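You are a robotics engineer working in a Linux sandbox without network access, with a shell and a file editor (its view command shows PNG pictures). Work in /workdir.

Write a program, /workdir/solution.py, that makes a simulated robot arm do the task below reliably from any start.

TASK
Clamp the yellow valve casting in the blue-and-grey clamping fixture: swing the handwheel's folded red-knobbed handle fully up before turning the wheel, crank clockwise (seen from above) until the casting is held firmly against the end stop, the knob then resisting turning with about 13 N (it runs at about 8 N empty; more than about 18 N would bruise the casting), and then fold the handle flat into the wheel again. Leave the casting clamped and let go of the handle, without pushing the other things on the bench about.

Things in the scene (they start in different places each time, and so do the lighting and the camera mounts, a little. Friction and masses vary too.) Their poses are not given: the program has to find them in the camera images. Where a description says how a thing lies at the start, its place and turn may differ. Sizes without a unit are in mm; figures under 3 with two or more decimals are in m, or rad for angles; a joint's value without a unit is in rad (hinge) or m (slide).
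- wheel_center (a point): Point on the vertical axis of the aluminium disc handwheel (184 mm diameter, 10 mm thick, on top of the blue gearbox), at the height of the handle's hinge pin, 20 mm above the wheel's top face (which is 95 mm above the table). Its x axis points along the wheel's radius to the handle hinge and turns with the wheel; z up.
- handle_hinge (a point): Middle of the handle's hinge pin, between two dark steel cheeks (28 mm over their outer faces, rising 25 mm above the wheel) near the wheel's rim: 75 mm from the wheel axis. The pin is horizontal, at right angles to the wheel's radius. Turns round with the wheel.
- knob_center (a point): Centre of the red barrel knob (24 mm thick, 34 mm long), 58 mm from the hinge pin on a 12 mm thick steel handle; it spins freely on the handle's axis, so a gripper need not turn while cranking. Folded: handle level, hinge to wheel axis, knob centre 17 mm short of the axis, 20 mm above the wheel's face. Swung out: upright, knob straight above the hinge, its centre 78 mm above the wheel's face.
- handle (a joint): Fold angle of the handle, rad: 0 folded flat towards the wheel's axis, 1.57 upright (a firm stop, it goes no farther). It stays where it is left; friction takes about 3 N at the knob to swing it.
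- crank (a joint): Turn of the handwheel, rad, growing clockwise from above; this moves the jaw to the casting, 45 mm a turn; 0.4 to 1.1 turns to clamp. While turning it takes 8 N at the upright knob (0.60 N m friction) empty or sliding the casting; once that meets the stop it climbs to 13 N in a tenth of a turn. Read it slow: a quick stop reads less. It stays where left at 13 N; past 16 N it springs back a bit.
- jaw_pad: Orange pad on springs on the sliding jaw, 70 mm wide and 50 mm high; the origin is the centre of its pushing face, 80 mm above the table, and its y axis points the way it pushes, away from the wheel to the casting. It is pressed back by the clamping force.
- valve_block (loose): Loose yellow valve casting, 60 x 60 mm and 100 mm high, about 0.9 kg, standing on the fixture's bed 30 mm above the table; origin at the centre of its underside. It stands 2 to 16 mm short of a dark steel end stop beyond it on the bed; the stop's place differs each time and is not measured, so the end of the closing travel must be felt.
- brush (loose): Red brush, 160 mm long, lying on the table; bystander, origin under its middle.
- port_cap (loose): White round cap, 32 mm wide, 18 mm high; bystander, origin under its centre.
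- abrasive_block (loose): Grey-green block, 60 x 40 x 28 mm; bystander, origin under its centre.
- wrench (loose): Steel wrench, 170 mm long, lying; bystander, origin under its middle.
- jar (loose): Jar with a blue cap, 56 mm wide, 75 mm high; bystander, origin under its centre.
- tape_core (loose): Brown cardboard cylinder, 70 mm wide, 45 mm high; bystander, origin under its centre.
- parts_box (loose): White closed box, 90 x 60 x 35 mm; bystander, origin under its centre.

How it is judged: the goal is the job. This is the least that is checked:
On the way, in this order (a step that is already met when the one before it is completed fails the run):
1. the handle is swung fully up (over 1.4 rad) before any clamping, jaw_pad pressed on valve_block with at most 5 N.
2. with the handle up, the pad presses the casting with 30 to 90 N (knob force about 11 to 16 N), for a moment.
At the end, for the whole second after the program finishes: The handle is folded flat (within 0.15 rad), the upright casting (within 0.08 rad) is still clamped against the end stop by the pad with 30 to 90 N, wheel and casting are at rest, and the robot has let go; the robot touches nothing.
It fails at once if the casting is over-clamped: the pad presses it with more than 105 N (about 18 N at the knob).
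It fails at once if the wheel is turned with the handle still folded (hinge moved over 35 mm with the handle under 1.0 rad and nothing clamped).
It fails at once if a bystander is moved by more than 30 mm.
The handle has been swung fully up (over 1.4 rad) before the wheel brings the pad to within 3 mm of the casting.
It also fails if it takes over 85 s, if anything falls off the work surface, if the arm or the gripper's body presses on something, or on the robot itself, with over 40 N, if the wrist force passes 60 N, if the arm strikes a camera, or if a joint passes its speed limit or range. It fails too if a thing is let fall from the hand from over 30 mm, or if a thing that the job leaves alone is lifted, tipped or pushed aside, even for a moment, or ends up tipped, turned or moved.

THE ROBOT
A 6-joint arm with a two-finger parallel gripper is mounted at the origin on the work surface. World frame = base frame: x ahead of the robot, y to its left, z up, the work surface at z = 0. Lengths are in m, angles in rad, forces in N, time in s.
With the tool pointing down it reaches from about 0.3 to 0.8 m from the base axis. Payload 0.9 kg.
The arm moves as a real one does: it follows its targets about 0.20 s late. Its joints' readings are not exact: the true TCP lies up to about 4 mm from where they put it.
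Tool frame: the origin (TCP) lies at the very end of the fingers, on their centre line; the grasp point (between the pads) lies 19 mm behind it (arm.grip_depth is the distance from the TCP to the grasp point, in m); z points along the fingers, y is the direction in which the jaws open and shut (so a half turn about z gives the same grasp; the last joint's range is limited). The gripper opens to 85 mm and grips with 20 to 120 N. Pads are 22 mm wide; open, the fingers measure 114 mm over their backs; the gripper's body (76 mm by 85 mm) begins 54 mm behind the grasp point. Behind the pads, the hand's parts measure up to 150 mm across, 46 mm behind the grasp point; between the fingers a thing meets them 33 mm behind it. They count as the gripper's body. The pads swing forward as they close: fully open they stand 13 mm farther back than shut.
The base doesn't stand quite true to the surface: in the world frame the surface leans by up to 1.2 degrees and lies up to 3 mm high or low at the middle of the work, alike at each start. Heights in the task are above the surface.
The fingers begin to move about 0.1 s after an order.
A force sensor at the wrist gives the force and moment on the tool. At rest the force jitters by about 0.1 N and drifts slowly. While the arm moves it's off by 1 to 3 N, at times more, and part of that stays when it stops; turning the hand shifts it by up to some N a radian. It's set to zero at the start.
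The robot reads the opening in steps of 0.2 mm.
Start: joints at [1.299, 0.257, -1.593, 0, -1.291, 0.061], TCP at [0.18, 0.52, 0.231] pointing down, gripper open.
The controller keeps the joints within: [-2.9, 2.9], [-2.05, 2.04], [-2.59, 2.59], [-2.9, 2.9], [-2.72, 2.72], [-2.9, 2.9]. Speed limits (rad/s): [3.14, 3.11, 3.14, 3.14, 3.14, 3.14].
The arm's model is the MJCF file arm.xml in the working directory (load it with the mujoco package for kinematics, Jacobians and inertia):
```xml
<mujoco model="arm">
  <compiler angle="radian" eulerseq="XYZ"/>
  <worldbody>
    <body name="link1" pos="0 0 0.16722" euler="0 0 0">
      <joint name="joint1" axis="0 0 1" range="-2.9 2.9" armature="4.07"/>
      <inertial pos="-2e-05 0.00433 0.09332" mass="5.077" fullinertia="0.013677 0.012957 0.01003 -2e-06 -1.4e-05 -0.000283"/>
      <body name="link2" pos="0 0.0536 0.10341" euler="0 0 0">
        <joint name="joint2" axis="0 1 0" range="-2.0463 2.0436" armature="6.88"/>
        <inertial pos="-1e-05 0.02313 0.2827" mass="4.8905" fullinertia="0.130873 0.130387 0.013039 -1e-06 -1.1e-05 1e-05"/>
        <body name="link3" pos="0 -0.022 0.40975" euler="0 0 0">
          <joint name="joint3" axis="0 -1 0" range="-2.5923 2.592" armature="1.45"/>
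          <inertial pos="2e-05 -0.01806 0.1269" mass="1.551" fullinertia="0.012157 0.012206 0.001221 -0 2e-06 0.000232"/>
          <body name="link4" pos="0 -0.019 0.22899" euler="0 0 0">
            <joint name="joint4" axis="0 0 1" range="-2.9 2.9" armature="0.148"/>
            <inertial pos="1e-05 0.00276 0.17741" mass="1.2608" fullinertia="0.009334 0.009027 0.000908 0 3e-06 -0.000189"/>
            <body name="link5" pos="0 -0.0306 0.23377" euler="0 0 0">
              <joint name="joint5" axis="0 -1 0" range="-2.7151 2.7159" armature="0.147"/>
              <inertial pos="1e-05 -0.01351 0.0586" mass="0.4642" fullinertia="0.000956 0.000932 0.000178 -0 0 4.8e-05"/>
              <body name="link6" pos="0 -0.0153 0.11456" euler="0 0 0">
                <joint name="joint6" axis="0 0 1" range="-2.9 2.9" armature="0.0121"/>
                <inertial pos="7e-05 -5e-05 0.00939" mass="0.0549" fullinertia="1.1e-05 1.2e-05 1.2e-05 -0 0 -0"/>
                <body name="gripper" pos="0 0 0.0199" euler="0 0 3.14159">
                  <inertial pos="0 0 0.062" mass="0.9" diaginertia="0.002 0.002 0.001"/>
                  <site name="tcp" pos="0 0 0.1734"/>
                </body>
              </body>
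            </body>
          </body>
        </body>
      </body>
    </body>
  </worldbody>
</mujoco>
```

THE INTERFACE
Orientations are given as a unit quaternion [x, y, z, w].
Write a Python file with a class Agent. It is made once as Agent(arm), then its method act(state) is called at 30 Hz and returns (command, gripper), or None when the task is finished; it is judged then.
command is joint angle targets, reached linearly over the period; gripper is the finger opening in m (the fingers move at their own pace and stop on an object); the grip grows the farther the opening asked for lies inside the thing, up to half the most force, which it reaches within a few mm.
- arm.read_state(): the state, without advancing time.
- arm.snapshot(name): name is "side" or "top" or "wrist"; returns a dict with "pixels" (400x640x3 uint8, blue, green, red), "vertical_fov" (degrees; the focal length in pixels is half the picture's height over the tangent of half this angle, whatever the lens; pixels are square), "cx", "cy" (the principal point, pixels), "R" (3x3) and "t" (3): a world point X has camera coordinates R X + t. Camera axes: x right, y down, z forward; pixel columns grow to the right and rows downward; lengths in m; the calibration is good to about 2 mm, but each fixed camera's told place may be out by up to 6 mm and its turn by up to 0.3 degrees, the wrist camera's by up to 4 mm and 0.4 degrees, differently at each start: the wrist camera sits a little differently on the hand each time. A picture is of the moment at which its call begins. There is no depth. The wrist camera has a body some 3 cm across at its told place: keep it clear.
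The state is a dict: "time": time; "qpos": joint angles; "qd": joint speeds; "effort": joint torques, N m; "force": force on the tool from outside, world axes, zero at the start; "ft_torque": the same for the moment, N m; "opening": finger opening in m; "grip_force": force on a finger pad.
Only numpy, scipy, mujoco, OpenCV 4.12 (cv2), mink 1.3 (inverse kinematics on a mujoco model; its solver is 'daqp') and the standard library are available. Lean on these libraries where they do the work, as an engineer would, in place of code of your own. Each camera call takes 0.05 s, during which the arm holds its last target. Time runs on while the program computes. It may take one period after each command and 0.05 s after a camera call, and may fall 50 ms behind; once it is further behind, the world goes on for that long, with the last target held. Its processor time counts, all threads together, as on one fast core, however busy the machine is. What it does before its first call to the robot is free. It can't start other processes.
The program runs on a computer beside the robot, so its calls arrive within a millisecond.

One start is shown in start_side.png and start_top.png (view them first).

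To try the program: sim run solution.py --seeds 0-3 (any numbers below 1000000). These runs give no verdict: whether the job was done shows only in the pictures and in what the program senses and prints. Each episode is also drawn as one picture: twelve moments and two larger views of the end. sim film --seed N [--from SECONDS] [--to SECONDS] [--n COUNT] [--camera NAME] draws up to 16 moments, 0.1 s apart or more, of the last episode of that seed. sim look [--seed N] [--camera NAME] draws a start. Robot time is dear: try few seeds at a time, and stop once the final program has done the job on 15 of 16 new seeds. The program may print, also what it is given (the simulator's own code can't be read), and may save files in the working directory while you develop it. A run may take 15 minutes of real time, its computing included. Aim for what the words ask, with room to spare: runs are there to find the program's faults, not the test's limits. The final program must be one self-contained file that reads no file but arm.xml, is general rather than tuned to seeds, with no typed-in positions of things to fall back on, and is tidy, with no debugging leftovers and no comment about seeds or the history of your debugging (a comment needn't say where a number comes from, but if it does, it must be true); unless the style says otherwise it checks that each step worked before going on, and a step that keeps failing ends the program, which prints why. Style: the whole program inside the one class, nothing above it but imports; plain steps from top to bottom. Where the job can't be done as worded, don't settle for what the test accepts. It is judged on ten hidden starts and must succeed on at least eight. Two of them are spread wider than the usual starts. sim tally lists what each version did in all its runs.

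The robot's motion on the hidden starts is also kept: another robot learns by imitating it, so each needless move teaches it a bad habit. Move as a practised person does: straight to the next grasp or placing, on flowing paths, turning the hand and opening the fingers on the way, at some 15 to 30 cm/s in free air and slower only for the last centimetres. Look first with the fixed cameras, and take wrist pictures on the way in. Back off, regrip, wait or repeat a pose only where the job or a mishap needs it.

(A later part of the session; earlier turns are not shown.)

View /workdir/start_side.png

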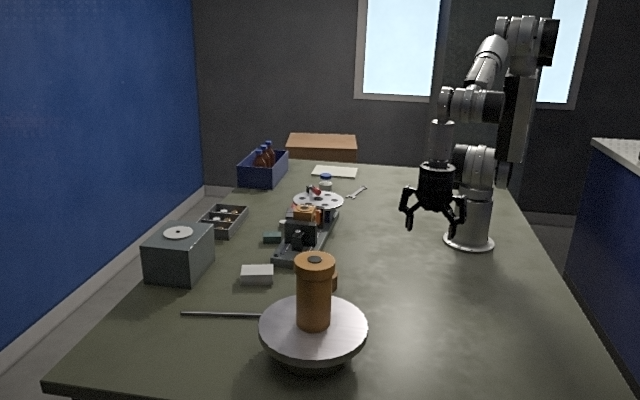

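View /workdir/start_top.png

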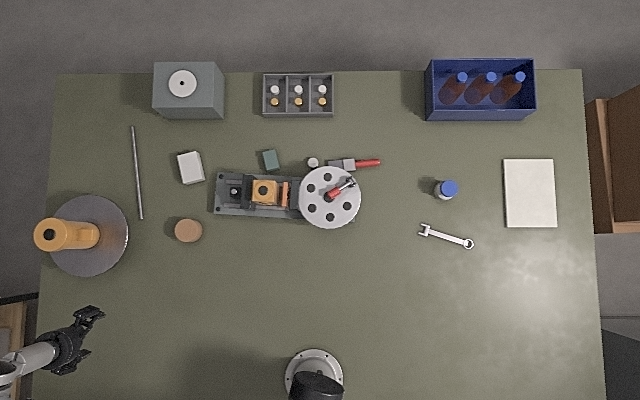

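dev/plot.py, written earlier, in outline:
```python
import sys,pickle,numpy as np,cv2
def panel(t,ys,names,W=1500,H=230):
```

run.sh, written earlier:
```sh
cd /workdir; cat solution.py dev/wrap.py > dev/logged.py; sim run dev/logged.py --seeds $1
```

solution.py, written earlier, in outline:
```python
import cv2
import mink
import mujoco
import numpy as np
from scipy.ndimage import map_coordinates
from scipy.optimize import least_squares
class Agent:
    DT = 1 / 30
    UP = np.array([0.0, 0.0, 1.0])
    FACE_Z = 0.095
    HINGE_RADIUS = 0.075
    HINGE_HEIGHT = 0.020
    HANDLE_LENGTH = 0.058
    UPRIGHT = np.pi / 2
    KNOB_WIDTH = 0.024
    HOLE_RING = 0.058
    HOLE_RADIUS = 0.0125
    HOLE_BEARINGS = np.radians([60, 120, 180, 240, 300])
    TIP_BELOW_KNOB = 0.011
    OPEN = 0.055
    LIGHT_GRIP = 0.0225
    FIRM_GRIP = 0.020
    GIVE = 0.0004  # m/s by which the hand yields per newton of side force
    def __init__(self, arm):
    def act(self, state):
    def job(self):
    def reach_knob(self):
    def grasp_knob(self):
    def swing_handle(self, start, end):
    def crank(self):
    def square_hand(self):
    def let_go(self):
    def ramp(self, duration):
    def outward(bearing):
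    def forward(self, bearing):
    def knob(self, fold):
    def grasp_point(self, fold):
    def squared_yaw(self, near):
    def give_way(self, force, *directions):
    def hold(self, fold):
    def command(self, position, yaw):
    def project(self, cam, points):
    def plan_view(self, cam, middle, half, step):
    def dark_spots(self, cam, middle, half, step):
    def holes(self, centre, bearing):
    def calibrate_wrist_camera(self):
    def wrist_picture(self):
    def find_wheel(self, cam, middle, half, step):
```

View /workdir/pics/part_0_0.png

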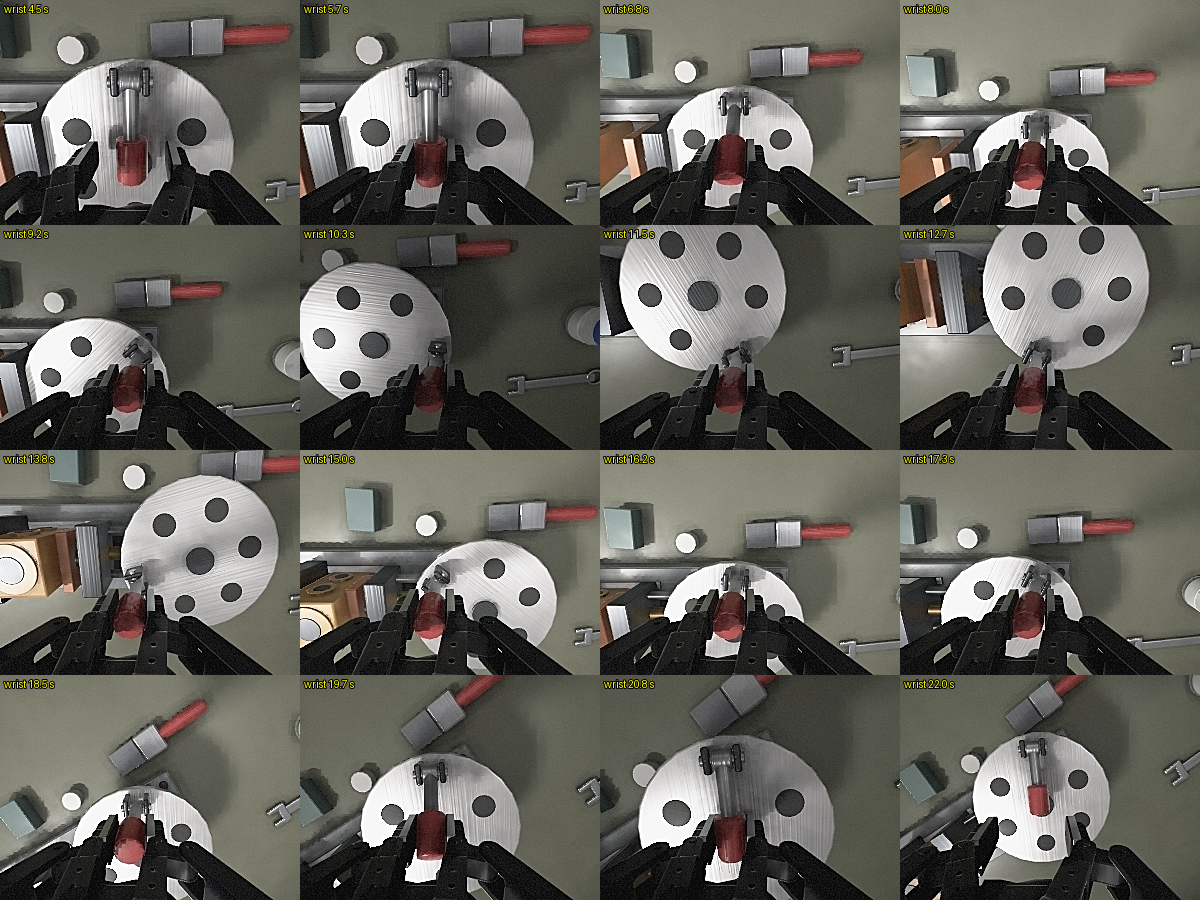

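```bash
cd /workdir; python - <<'E'
import sys;sys.path.insert(0,'dev');sys.path.insert(0,'.')
from plot import *
L,p=load(1)
c=L['centre'][125];r=L['tcp']-c;b=np.unwrap(np.arctan2(r[:,1],r[:,0]));F=L['force']-L['force_zero']
for i in list(range(225,455,10))+list(range(455,530,2)):
    fw=np.array([np.sin(b[i]),-np.cos(b[i]),0]);o=np.array([np.cos(b[i]),np.sin(b[i]),0])
    print(L['time'][i].round(2),b[i].round(3),(np.hypot(*r[i,:2])*1e3).round(1),(r[i,2]*1e3).round(1),(-F[i]@fw).round(1),(F[i]@o).round(1))
print(F[-50:].mean(0))
from solution import *
a=Agent(None);n,st,cam=p[-1];cam['t']=cam['t']+cam['R']@L['tool'][-1]@L['camera_shift'][0];print(a.find_wheel(cam,c,.11,.001),c)
E
```

```text
7.68 0.119 74.5 65.6 1.5 -11.0
8.02 0.119 74.5 65.7 1.8 -11.3
8.35 0.012 74.1 65.8 8.2 -4.9
8.68 -0.239 74.4 66.0 9.3 -6.9
9.02 -0.496 75.1 66.2 9.5 -5.3
9.35 -0.755 75.5 66.5 9.8 0.1
9.68 -1.016 75.4 66.6 8.9 1.8
10.02 -1.28 75.0 66.6 7.9 0.2
10.35 -1.546 74.3 66.6 7.9 1.5
10.68 -1.813 73.4 66.5 8.8 -4.2
11.02 -2.076 72.5 66.4 9.0 -6.8
11.35 -2.348 71.5 66.2 8.2 -3.4
11.68 -2.625 70.9 66.0 9.2 -1.6
12.02 -2.901 70.5 65.7 9.0 2.1
12.35 -3.185 70.5 65.6 7.9 0.4
12.68 -3.461 71.4 65.5 9.0 -10.9
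13.02 -3.729 71.6 65.2 9.1 -3.2
13.35 -3.995 72.1 65.1 8.2 0.4
13.68 -4.263 72.9 65.0 8.2 1.5
14.02 -4.532 73.9 65.1 9.4 2.6
14.35 -4.796 75.3 65.1 8.3 -6.4
14.68 -5.057 76.1 65.2 8.5 -1.0
15.02 -5.317 76.7 65.3 8.4 -1.4
15.35 -5.577 77.1 65.5 7.7 -0.4
15.42 -5.629 77.1 65.5 7.9 -0.7
15.48 -5.681 77.2 65.5 8.4 -0.6
15.55 -5.733 77.2 65.6 7.7 -0.9
15.62 -5.784 77.3 65.6 7.5 0.8
15.68 -5.836 77.3 65.7 7.8 0.2
15.75 -5.888 77.3 65.7 7.6 0.4
15.82 -5.94 77.3 65.7 8.2 -0.1
15.88 -5.991 77.3 65.8 8.3 0.4
15.95 -6.043 77.4 65.8 8.6 -0.0
16.02 -6.095 77.4 65.8 8.0 -0.7
16.08 -6.146 77.4 65.9 7.9 0.6
16.15 -6.197 77.4 65.9 9.1 0.4
16.22 -6.246 77.4 66.0 9.4 0.1
16.28 -6.294 77.3 66.0 10.0 0.5
16.35 -6.343 77.2 66.0 10.7 1.1
16.42 -6.391 77.1 66.1 11.1 1.1
16.48 -6.44 77.1 66.1 12.8 0.4
16.55 -6.485 77.2 66.1 13.5 -3.5
16.62 -6.525 77.4 66.1 13.6 -4.3
16.68 -6.557 77.7 66.1 14.3 -6.1
16.75 -6.58 77.8 66.1 14.7 -6.2
16.82 -6.595 77.9 66.1 15.0 -6.1
16.88 -6.604 77.8 66.1 15.0 -5.2
16.95 -6.609 77.8 66.1 14.8 -4.9
17.02 -6.611 77.8 66.1 15.0 -4.9
17.08 -6.612 77.8 66.1 15.1 -4.7
17.15 -6.613 77.8 66.1 15.1 -4.8
17.22 -6.613 77.8 66.2 15.1 -4.7
17.28 -6.613 77.8 66.2 15.2 -4.7
17.35 -6.613 77.8 66.1 15.1 -4.7
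17.42 -6.613 77.8 66.1 15.1 -4.7
17.48 -6.613 77.8 66.1 15.2 -4.3
17.55 -6.614 77.8 66.1 15.1 -4.1
17.62 -6.614 77.8 66.1 14.6 -3.2
17.68 -6.614 77.9 66.2 12.9 -2.8
17.75 -6.614 77.9 66.2 10.9 -1.1
17.82 -6.615 77.9 66.2 8.5 -0.3
[-0.50759056 -2.11841403  0.91741525]
(array([ 0.47373251, -0.06406662,  0.09216367]), np.float64(-2.437884240010061)) [ 0.47327938 -0.0635968   0.09242283]
```

```bash
cd /workdir; cat > solution.py <<'E'
import cv2
import mink
import mujoco
import numpy as np
from scipy.ndimage import map_coordinates
from scipy.optimize import least_squares


class Agent:
    """Raises the handwheel's handle, cranks the casting tight by feel, and folds the handle again.

    The hand points down throughout and keeps hold of the knob, which pivots between lightly
    closed pads during the two swings. Each step is a generator of one command per period.
    """

    DT = 1 / 30
    UP = np.array([0.0, 0.0, 1.0])
    TRIES = 3

    # The handwheel. Its pose is the middle of its top face and the bearing of the hinge from there.
    FACE_Z = 0.095
    HINGE_RADIUS = 0.075
    HINGE_HEIGHT = 0.020
    HANDLE_LENGTH = 0.058
    KNOB_WIDTH = 0.024
    FLAT, UPRIGHT = 0.0, np.pi / 2
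    HOLE_RING = 0.058
    HOLE_RADIUS = 0.0125
    HOLE_BEARINGS = np.radians([60, 120, 180, 240, 300])

    # Forces at the knob, N.
    RUNNING_FORCE = 8.0
    CLAMPING_RISE = 5.0
    FORCE_LIMIT = 30.0

    # The hand.
    TIP_BELOW_KNOB = 0.012
    WIDE, AJAR = 0.085, 0.050
    LIGHT_GRIP, FIRM_GRIP = 12.0, 45.0
    GIVE = 0.0004  # m/s by which the hand yields per newton of side force

    def __init__(self, arm):
        self.arm = arm
        model = mujoco.MjModel.from_xml_path("arm.xml")
        self.measured = mink.Configuration(model)
        self.commanded = mink.Configuration(model)
        self.tcp_task = mink.FrameTask("tcp", "site", position_cost=1.0, orientation_cost=0.3)
        self.limits = [mink.ConfigurationLimit(model)]
        self.force_zero = np.zeros(3)
        self.steps = self.job()

    def act(self, state):
        self.state = state
        self.measured.update(state["qpos"])
        pose = self.measured.get_transform_frame_to_world("tcp", "site")
        self.tcp, self.tool = pose.translation(), pose.rotation().as_matrix()
        self.force = state["force"] - self.force_zero
        return next(self.steps, None)

    # ---- The job ----

    def job(self):
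        self.commanded.update(self.state["qpos"])
        self.target, self.yaw = self.tcp, self.azimuth(self.tool[:, 0])
        self.opening = self.WIDE
        try:
            self.find_wheel()
            self.calibrate_wrist_camera()
            yield from self.take_knob()
            yield from self.swing_handle(self.FLAT, self.UPRIGHT)
            yield from self.crank()
            yield from self.square_hand()
            yield from self.swing_handle(self.UPRIGHT, self.FLAT)
            yield from self.let_go(self.AJAR, 0.07)
            print("Done: casting clamped, handle folded.")
        except RuntimeError as failure:
            print("Stopped:", failure)
            yield from self.let_go(self.AJAR, 0.07)

    def find_wheel(self):
        """First estimate of the wheel's pose, from the top camera's view of the arm's whole reach."""
        for _ in range(self.TRIES):
            pose = self.wheel_pose(self.arm.snapshot("top"), np.array([0.4, 0, self.FACE_Z]), 0.6, 0.0025)
            if pose:
                self.centre, self.bearing = pose
                return
        raise RuntimeError("the top camera does not show the handwheel")

    def take_knob(self):
        for _ in range(self.TRIES):
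            yield from self.reach_knob()
            yield from self.close_on_knob()
            if self.holding_knob():
                return
            yield from self.let_go(self.WIDE, 0.12)
        raise RuntimeError("the fingers keep missing the knob")

    def reach_knob(self):
        """One curve over the bench and down round the knob, corrected by a wrist picture on the way."""
        start, start_yaw = self.target, self.yaw
        goal = self.grasp_point(self.FLAT)
        yaw = self.squared_yaw(self.azimuth(goal))
        s, speed, seen, misses = 0.0, 0.0, False, 0
        while s < 1:
            if not seen and np.linalg.norm((self.tcp - goal)[:2]) < 0.08 / (1 + misses / 2):
                pose = self.wheel_pose(self.wrist_picture(), self.centre, 0.11, 0.001)
                if pose:
                    self.centre, self.bearing = pose
                    self.opening, seen = self.AJAR, True
                elif (misses := misses + 1) > 2 * self.TRIES:
                    raise RuntimeError("the wrist camera does not show the handwheel")
            goal = goal + 0.2 * (self.grasp_point(self.FLAT) - goal)
            yaw += 0.2 * (self.squared_yaw(yaw) - yaw)
            above = goal + 0.15 * self.UP
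            knots = np.linspace(0, 1, 200)
            path = above + np.outer((1 - knots) ** 3, start - above) + np.outer(knots ** 3, goal - above)
            length = np.r_[0, np.cumsum(np.linalg.norm(np.diff(path, axis=0), axis=1))]
            done, stop = np.interp([s, 1.0 if seen else 0.7], knots, length)
            speed = min(speed + 0.6 * self.DT, 0.28, np.sqrt(0.6 * max(stop - done, 0)))
            s = np.interp(done + speed * self.DT, length, knots)
            position = above + (1 - s) ** 3 * (start - above) + s ** 3 * (goal - above)
            turned = self.ease(min(1, done / length[-1] / 0.75))
            yield self.command(position, start_yaw + turned * (yaw - start_yaw))

    def close_on_knob(self):
        """Close lightly, zeroing the force sensor just before the pads touch."""
        self.opening = self.KNOB_WIDTH - 0.0008
        free = [self.state["force"]]
        for _ in range(30):
            yield self.command(self.target, self.yaw)
            if self.state["opening"] > self.KNOB_WIDTH + 0.002 and self.state["grip_force"] < 1:
                free.append(self.state["force"])
            elif self.holding_knob():
                break
        self.force_zero = np.mean(free[-4:], axis=0)

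    def swing_handle(self, start, end):
        """Carry the knob round the hinge and press the handle gently on to its stop."""
        sense = np.sign(end - start)
        aim = end + 0.05 * sense
        for s in self.ramp(1.8):
            fold = self.measured_fold()
            along = np.sin(fold) * self.UP - np.cos(fold) * self.outward(self.bearing)
            self.give_way(self.force, along, self.forward(self.bearing))
            yield self.carry(start + s * (aim - start), self.LIGHT_GRIP)
        for step in range(60):
            if sense * (end - self.measured_fold()) < 0.03:
                return
            if step > 8:
                aim += 0.003 * sense
            yield self.carry(aim, self.LIGHT_GRIP)
        raise RuntimeError(f"the handle sticks at {self.measured_fold():.2f} rad")

    def crank(self):
        """Turn clockwise until the knob resists with CLAMPING_RISE more than it does running free."""
        start, speed = self.bearing, 0.0
        turns, readings = [], []
        while True:
            bearing = self.measured_bearing()
            turns.append(start - bearing)
            readings.append(-self.force @ self.forward(bearing))
            rise = np.mean(readings[-5:]) - self.running_force(np.array(turns), np.array(readings))
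            if rise > self.CLAMPING_RISE - 0.2 and turns[-1] > 0.8:
                speed = 0.0
                if np.ptp(turns[-8:]) < 0.01:
                    print(f"Clamped after {turns[-1] / (2 * np.pi):.2f} turns at {np.mean(readings[-5:]):.1f} N.")
                    return
            else:
                speed = min(speed + 2.0 * self.DT, np.interp(rise, [1.3, 2.5], [0.7, 0.12]))
            if turns[-1] > 1.5 * 2 * np.pi:
                raise RuntimeError("the casting does not tighten")
            out = self.outward(bearing)
            self.give_way(self.force + 2.0 * out, out, self.UP)  # a slight outward pull keeps the handle up
            self.bearing -= speed * self.DT
            yield self.carry(self.UPRIGHT, self.FIRM_GRIP)

    def running_force(self, turns, readings):
        """The free-running resistance, read far enough back to lie before any clamping."""
        before = (turns > max(0.15, turns[-1] - 1.6)) & (turns < turns[-1] - 0.6)
        if before.sum() < 10:
            return self.RUNNING_FORCE
        return np.clip(np.median(readings[before]), self.RUNNING_FORCE - 2, self.RUNNING_FORCE + 2)

    def square_hand(self):
        """Stop pushing, and turn the hand with the spinning knob until the jaws close along the hinge pin."""
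        pushing, resting = self.bearing, self.measured_bearing()
        self.bearing = resting
        start, end = self.yaw, self.squared_yaw(self.yaw)
        for s in self.ramp(0.5 + 0.6 * abs(end - start)):
            self.bearing = pushing + min(1, 2 * s) * (resting - pushing)
            self.yaw = start + s * (end - start)
            yield self.carry(self.UPRIGHT, self.LIGHT_GRIP)

    def let_go(self, opening, lift):
        self.opening = opening
        for _ in range(30):
            if self.state["opening"] > self.KNOB_WIDTH + 0.002:
                break
            yield self.command(self.target, self.yaw)
        start = self.target
        for s in np.r_[self.ramp(0.7), np.ones(6)]:
            yield self.command(start + s * lift * self.UP, self.yaw)

    # ---- Geometry of the wheel ----

    @staticmethod
    def azimuth(vector):
        return np.arctan2(vector[1], vector[0])

    @staticmethod
    def outward(bearing):
        return np.stack([np.cos(bearing), np.sin(bearing), np.zeros_like(bearing)], axis=-1)

    def forward(self, bearing):
        """The way the hinge moves when the wheel turns clockwise."""
        return self.outward(bearing - np.pi / 2)

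    def holes(self, centre, bearing):
        return centre + self.HOLE_RING * self.outward(bearing + self.HOLE_BEARINGS)

    def knob(self, centre, bearing, fold):
        radius = self.HINGE_RADIUS - self.HANDLE_LENGTH * np.cos(fold)
        height = self.HINGE_HEIGHT + self.HANDLE_LENGTH * np.sin(fold)
        return centre + radius * self.outward(bearing) + height * self.UP

    def grasp_point(self, fold):
        return self.knob(self.centre, self.bearing, fold) - self.TIP_BELOW_KNOB * self.UP

    def squared_yaw(self, near):
        """The nearest yaw of the hand at which the jaws close along the hinge pin."""
        return near + (self.bearing - near + np.pi / 2) % np.pi - np.pi / 2

    def measured_bearing(self):
        return self.bearing + (self.azimuth(self.tcp - self.centre) - self.bearing + np.pi) % (2 * np.pi) - np.pi

    def measured_fold(self):
        knob = self.tcp + self.TIP_BELOW_KNOB * self.UP - self.centre
        return np.arctan2(knob[2] - self.HINGE_HEIGHT, self.HINGE_RADIUS - knob @ self.outward(self.bearing))

    # ---- Motion ----

    @staticmethod
    def ease(s):
        return s * s * (3 - 2 * s)

    def ramp(self, duration):
        """Fractions from 0 to 1, one a period, starting and ending at rest."""
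        return self.ease(np.linspace(0, 1, round(duration / self.DT) + 1)[1:])

    def holding_knob(self):
        return abs(self.state["opening"] - self.KNOB_WIDTH) < 0.004 and self.state["grip_force"] > 2

    def give_way(self, force, *directions):
        """Shift the model of the wheel so as to relieve the force in the given directions."""
        for direction in directions:
            self.centre = self.centre + self.GIVE * self.DT * (force @ direction) * direction

    def carry(self, fold, grip):
        """One period of moving with the knob in hand, easing the pads' force towards the given grip."""
        if self.state["opening"] < self.KNOB_WIDTH - 0.004:
            raise RuntimeError("the knob slipped out of the fingers")
        if np.linalg.norm(self.force) > self.FORCE_LIMIT:
            raise RuntimeError("the handle is jammed")
        self.opening += 3e-6 * (self.state["grip_force"] - grip)
        return self.command(self.grasp_point(fold), self.yaw)

    def command(self, position, yaw):
        """Joint targets that put the TCP at a position, pointing down, and the finger opening."""
        self.target, self.yaw = position, yaw
        rotation = mink.SO3.from_z_radians(yaw) @ mink.SO3.from_x_radians(np.pi)
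        self.tcp_task.set_target(mink.SE3.from_rotation_and_translation(rotation, position))
        for _ in range(3):
            step = mink.solve_ik(self.commanded, [self.tcp_task], 1.0, "daqp", 1e-8, limits=self.limits)
            self.commanded.integrate_inplace(step, 1.0)
        return self.commanded.q, self.opening

    # ---- Vision ----

    @staticmethod
    def project(cam, points):
        focal = cam["pixels"].shape[0] / 2 / np.tan(np.radians(cam["vertical_fov"]) / 2)
        local = points @ cam["R"].T + cam["t"]
        return focal * local[..., :2] / local[..., 2:] + [cam["cx"], cam["cy"]]

    def calibrate_wrist_camera(self):
        """Find the error in the wrist camera's told place by fitting the outlines of the open pads."""
        cam = self.arm.snapshot("wrist")
        image = cv2.GaussianBlur(np.log(np.float32(cam["pixels"]) + 20), (0, 0), 1.2)
        slope_x, slope_y = cv2.Sobel(image, -1, 1, 0), cv2.Sobel(image, -1, 0, 1)
        edges = np.array([[[0.011, 0.0437, -0.013], [0.011, 0.0490, -0.013]],
                          [[0.009, 0.0427, -0.013], [-0.009, 0.0427, -0.013]],
                          [[-0.011, 0.0427, -0.016], [-0.011, 0.0427, -0.030]]])
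        edges = np.concatenate([edges, edges * [1, -1, 1]])
        contrasts = []
        for first, last in self.project(cam, self.tcp + edges @ self.tool.T):
            dx, dy = (last - first) / np.linalg.norm(last - first)
            across = np.abs(cv2.addWeighted(slope_x, dy, slope_y, -dx, 0))
            contrasts.append(np.sqrt(cv2.cvtColor(across, cv2.COLOR_BGR2GRAY)))
        self.camera_shift = np.zeros(3)
        for reach in (0.006, 0.0015):
            shifts = self.camera_shift + reach * np.mgrid[-1:1:13j, -1:1:13j, -1:1:13j].reshape(3, -1).T
            score = np.zeros(len(shifts))
            for edge, contrast in zip(edges, contrasts):
                points = np.linspace(*edge, 6) + shifts[:, None]
                u, v = self.project(cam, self.tcp + points @ self.tool.T).T
                score += map_coordinates(contrast, [v, u], order=1).sum(axis=0)
            self.camera_shift = shifts[score.argmax()]

    def wrist_picture(self):
        cam = self.arm.snapshot("wrist")
        return {**cam, "t": cam["t"] + cam["R"] @ self.tool @ self.camera_shift}

    def dark_spots(self, cam, middle, half, step):
        """Centres of all hole-sized dark discs on a level square round a point."""
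        size = round(half / step)
        corners = np.float32([[0, 0], [2, 0], [2, 2], [0, 2]]) * size
        seen = self.project(cam, middle + np.c_[(corners - size) * step, np.zeros(4)])
        warp = cv2.getPerspectiveTransform(np.float32(seen), corners)
        plan = cv2.warpPerspective(cv2.cvtColor(cam["pixels"], cv2.COLOR_BGR2GRAY), warp, (2 * size + 1,) * 2)
        n = round(1.5 * self.HOLE_RADIUS / step)
        disc = np.clip(np.hypot(*np.mgrid[-n:n + 1, -n:n + 1]) - self.HOLE_RADIUS / step + 0.5, 0, 1)
        match = cv2.matchTemplate(np.float32(plan), np.float32(disc), cv2.TM_CCOEFF_NORMED)
        peaks = (match == cv2.dilate(match, np.ones((7, 7)))) & (match > 0.7)
        spots = []
        for row, col in np.argwhere(peaks[1:-1, 1:-1]) + 1:
            lines = np.array([match[row, col - 1:col + 2], match[row - 1:row + 2, col]])
            peak = [col, row] + 0.5 * (lines[:, 0] - lines[:, 2]) / (lines @ [1, -2, 1] - 1e-9)
            spots.append(middle + np.r_[(peak + n - size) * step, 0])
        return np.reshape(spots, (-1, 3))

    def wheel_pose(self, cam, middle, half, step):
        """Centre and bearing of the wheel from its ring of holes and the folded knob, or None."""
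        spots = self.dark_spots(cam, middle, half, step)
        blue, green, red = cv2.split(np.float32(cam["pixels"]))
        is_red = np.float32(red > 1.35 * np.maximum(blue, green) + 5)

        # Any two spots that may be neighbouring holes give guesses; keep the one that explains most.
        guesses = []
        spacing = np.linalg.norm(spots[:, None] - spots, axis=2)
        for i, j in np.argwhere(np.abs(spacing - self.HOLE_RING) < 0.007):
            for hole in self.HOLE_BEARINGS[:-1]:
                bearing = self.azimuth(spots[j] - spots[i]) - 2 * np.pi / 3 - hole
                centre = spots[i] - self.HOLE_RING * self.outward(bearing + hole)
                gaps = np.linalg.norm(self.holes(centre, bearing)[:, None] - spots, axis=2)
                found = gaps.min(axis=1) < 0.010
                if found.sum() >= 4:
                    knob = self.knob(centre, bearing, self.FLAT)
                    u, v = self.project(cam, knob + np.outer(np.linspace(-0.01, 0.014, 7), self.outward(bearing))).T
                    redness = map_coordinates(is_red, [v, u], order=1).mean()
                    if redness > 0.4:
                        guesses.append((found.sum() + redness, np.r_[centre, bearing], found, gaps.argmin(axis=1)))
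        if not guesses:
            return None
        _, guess, found, nearest = max(guesses, key=lambda entry: entry[0])
        pixels = self.project(cam, spots[nearest[found]])

        def misfit(x):
            errors = self.project(cam, self.holes(x[:3], x[3])[found]) - pixels
            return np.r_[errors.ravel(), 60 * (x[2] - self.FACE_Z)]

        fit = least_squares(misfit, guess, method="lm")
        return (fit.x[:3], fit.x[3]) if np.abs(fit.fun).max() < 1.5 else None
E
mkdir -p dev/top; for s in $(seq 100 159); do p=$(sim look --seed $s --camera top | cut -d' ' -f2); mv $p dev/top/$s.png; done
cat > dev/t5.py <<'E'
import sys;sys.path.insert(0,'.')
from solution import *
import pickle,time,glob
d=pickle.load(open('dev/p0.pkl','rb'));a=Agent(None);ims=[]
for f in sorted(glob.glob('dev/top/*.png')):
    c=dict(d['top']);c['pixels']=cv2.imread(f);m=np.array([.4,0,.095])
    t=time.time();p=a.wheel_pose(c,m,.6,.0025);t=time.time()-t
    if not p: print(f,'NONE');continue
    sp=a.dark_spots(c,m,.6,.0025);n=(np.linalg.norm(a.holes(*p)[:,None]-sp,axis=2).min(1)<.005).sum()
    print(f[8:11],p[0].round(3),round((p[1]+np.pi)%(2*np.pi)-np.pi,2),n,len(sp),round(t,3))
    u=a.project(c,p[0]);im=cv2.resize(cv2.getRectSubPix(c['pixels'],(80,80),tuple(u)),None,fx=2,fy=2)
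    for q in a.project(c,np.array([a.knob(*p,0),p[0]+.075*a.outward(p[1])+[0,0,.02]])): cv2.circle(im,tuple(int(x) for x in (q-u)*2+80),2,(0,255,0),-1)
    ims.append(im)
ims+=[ims[0]*0]*(60-len(ims))
cv2.imwrite('pics/z.png',np.vstack([np.hstack(ims[i:i+10]) for i in range(0,60,10)]))
E
python dev/t5.py
```

View /workdir/pics/z.png

```text
100 [ 0.592 -0.008  0.091] -0.45 5 6 0.034
101 [ 0.547 -0.202  0.099] -1.64 5 6 0.012
102 [ 0.513 -0.079  0.086] -0.35 0 7 0.014
103 [ 0.586 -0.116  0.095] -1.23 5 6 0.012
104 [0.533 0.007 0.095] -1.03 5 6 0.012
105 [ 0.479 -0.141  0.096] -1.67 5 7 0.012
106 [ 0.558 -0.186  0.09 ] -0.01 5 7 0.018
107 [ 0.508 -0.113  0.087] -0.35 0 6 0.013
108 [ 0.585 -0.207  0.097] -0.9 5 6 0.018
109 [ 0.566 -0.098  0.093] -1.16 5 6 0.019
110 [ 0.515 -0.077  0.092] -0.66 5 7 0.021
111 [ 0.463 -0.067  0.088] -1.37 0 6 0.019
112 [ 0.595 -0.073  0.093] -1.56 5 6 0.01
113 [ 0.502 -0.109  0.088] -0.87 0 6 0.019
114 [ 0.454 -0.131  0.097] 0.04 5 7 0.02
115 [ 0.555 -0.163  0.098] -0.14 5 7 0.012
116 [ 0.605 -0.079  0.1  ] -0.32 5 6 0.012
117 [ 0.503 -0.209  0.093] -0.6 5 7 0.014
118 [ 0.576 -0.065  0.093] -1.14 5 6 0.011
119 [ 0.498 -0.15   0.098] -1.86 5 6 0.015
120 [ 0.631 -0.145  0.089] -0.49 0 7 0.016
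121 [ 0.515 -0.172  0.09 ] -1.45 4 6 0.017
122 [ 0.49  -0.165  0.087] -1.58 0 6 0.012
123 [ 0.483 -0.096  0.087] -0.76 0 6 0.016
124 [ 0.628 -0.175  0.097] -0.17 5 6 0.017
125 [ 0.538 -0.153  0.093] -1.86 5 6 0.013
126 [ 0.6   -0.036  0.089] 0.16 0 7 0.017
127 [ 0.531 -0.203  0.089] -0.06 0 7 0.013
128 [ 0.638 -0.059  0.091] -0.45 5 7 0.017
129 [ 0.52  -0.154  0.091] -1.72 5 6 0.011
130 [ 0.433 -0.202  0.086] -1.3 0 6 0.01
131 [ 0.554 -0.099  0.092] -1.61 5 6 0.011
132 [ 0.559 -0.134  0.092] -1.41 5 6 0.012
133 [ 0.466 -0.098  0.087] -1.23 0 6 0.012
134 [ 0.437 -0.052  0.091] -0.76 5 6 0.012
135 [ 0.587 -0.249  0.091] -0.09 5 6 0.013
136 [ 0.474 -0.204  0.094] -0.2 5 6 0.013
137 [ 0.501 -0.187  0.088] -1.16 0 7 0.015
138 [ 0.554 -0.051  0.088] -0.51 0 6 0.014
139 [ 0.477 -0.168  0.087] -0.49 0 7 0.014
140 [0.56  0.011 0.096] -0.97 5 6 0.015
141 [ 0.465 -0.149  0.096] -1.15 5 6 0.028
142 [ 0.574 -0.218  0.1  ] -1.3 0 6 0.022
143 [ 0.591 -0.021  0.099] -1.4 5 6 0.01
144 [ 0.533 -0.179  0.093] -1.2 5 6 0.013
145 [ 0.469 -0.155  0.097] -0.88 5 6 0.012
146 [ 0.495 -0.158  0.092] -0.96 5 6 0.021
147 [ 0.424 -0.11   0.088] -0.52 0 7 0.017
148 [ 0.475 -0.158  0.091] -1.61 5 6 0.016
149 [ 0.516 -0.224  0.092] -0.01 5 6 0.013
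150 [ 0.57  -0.131  0.096] -1.02 5 7 0.013
151 [ 0.476 -0.243  0.086] -1.84 0 6 0.012
152 [ 0.467 -0.161  0.09 ] -1.54 5 7 0.013
153 [ 0.521 -0.22   0.086] -0.12 0 6 0.013
154 [ 0.469 -0.132  0.092] -2.39 5 7 0.014
155 [ 0.585 -0.049  0.096] -1.13 5 6 0.011
156 [ 0.433 -0.252  0.088] -0.86 0 6 0.017
157 [ 0.507 -0.168  0.09 ] -0.18 0 7 0.017
158 [ 0.513 -0.099  0.093] -0.38 5 6 0.014
159 [ 0.485 -0.212  0.089] -0.4 0 7 0.017
```

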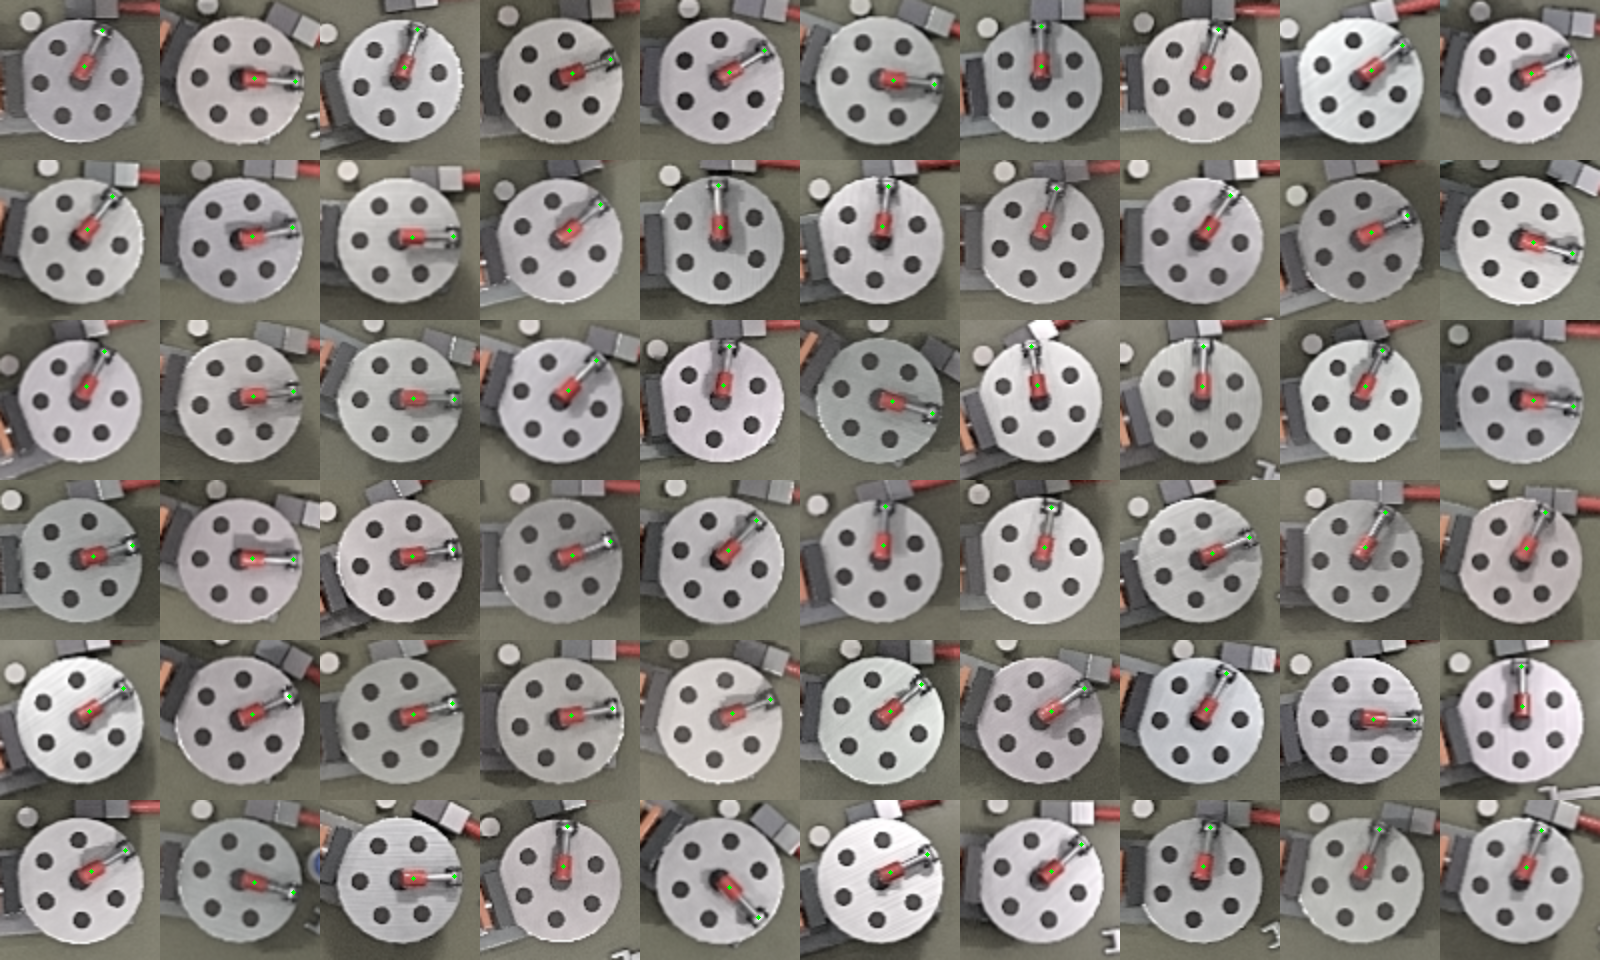

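```bash
cd /workdir; sh dev/run.sh 1-3; python dev/plot.py 2
```

View /workdir/pics/z.png

```text
seed 1: ran (19.75 s)
  peaks (forces smoothed over 0.04 s; joint_speed as a share of its limit): {'wrist_N': 16.31, 'joint_speed': 0.47}
  printed:
    Clamped after 0.76 turns at 13.3 N.
    Done: casting clamped, handle folded.
    log 2
seed 2: ran (20.95 s)
  peaks (forces smoothed over 0.04 s; joint_speed as a share of its limit): {'wrist_N': 14.67, 'joint_speed': 0.21}
  printed:
    Clamped after 0.96 turns at 13.4 N.
    Done: casting clamped, handle folded.
    log 4
seed 3: ran (19.98 s)
  peaks (forces smoothed over 0.04 s; joint_speed as a share of its limit): {'wrist_N': 15.93, 'joint_speed': 0.46}
  printed:
    Clamped after 0.77 turns at 13.1 N.
    Done: casting clamped, handle folded.
    log 3
seed 1 drawn, picture: /workdir/pics/film_6_1.png
seed 2 drawn, picture: /workdir/pics/film_6_2.png
seed 3 drawn, picture: /workdir/pics/film_6_3.png
3 run
```

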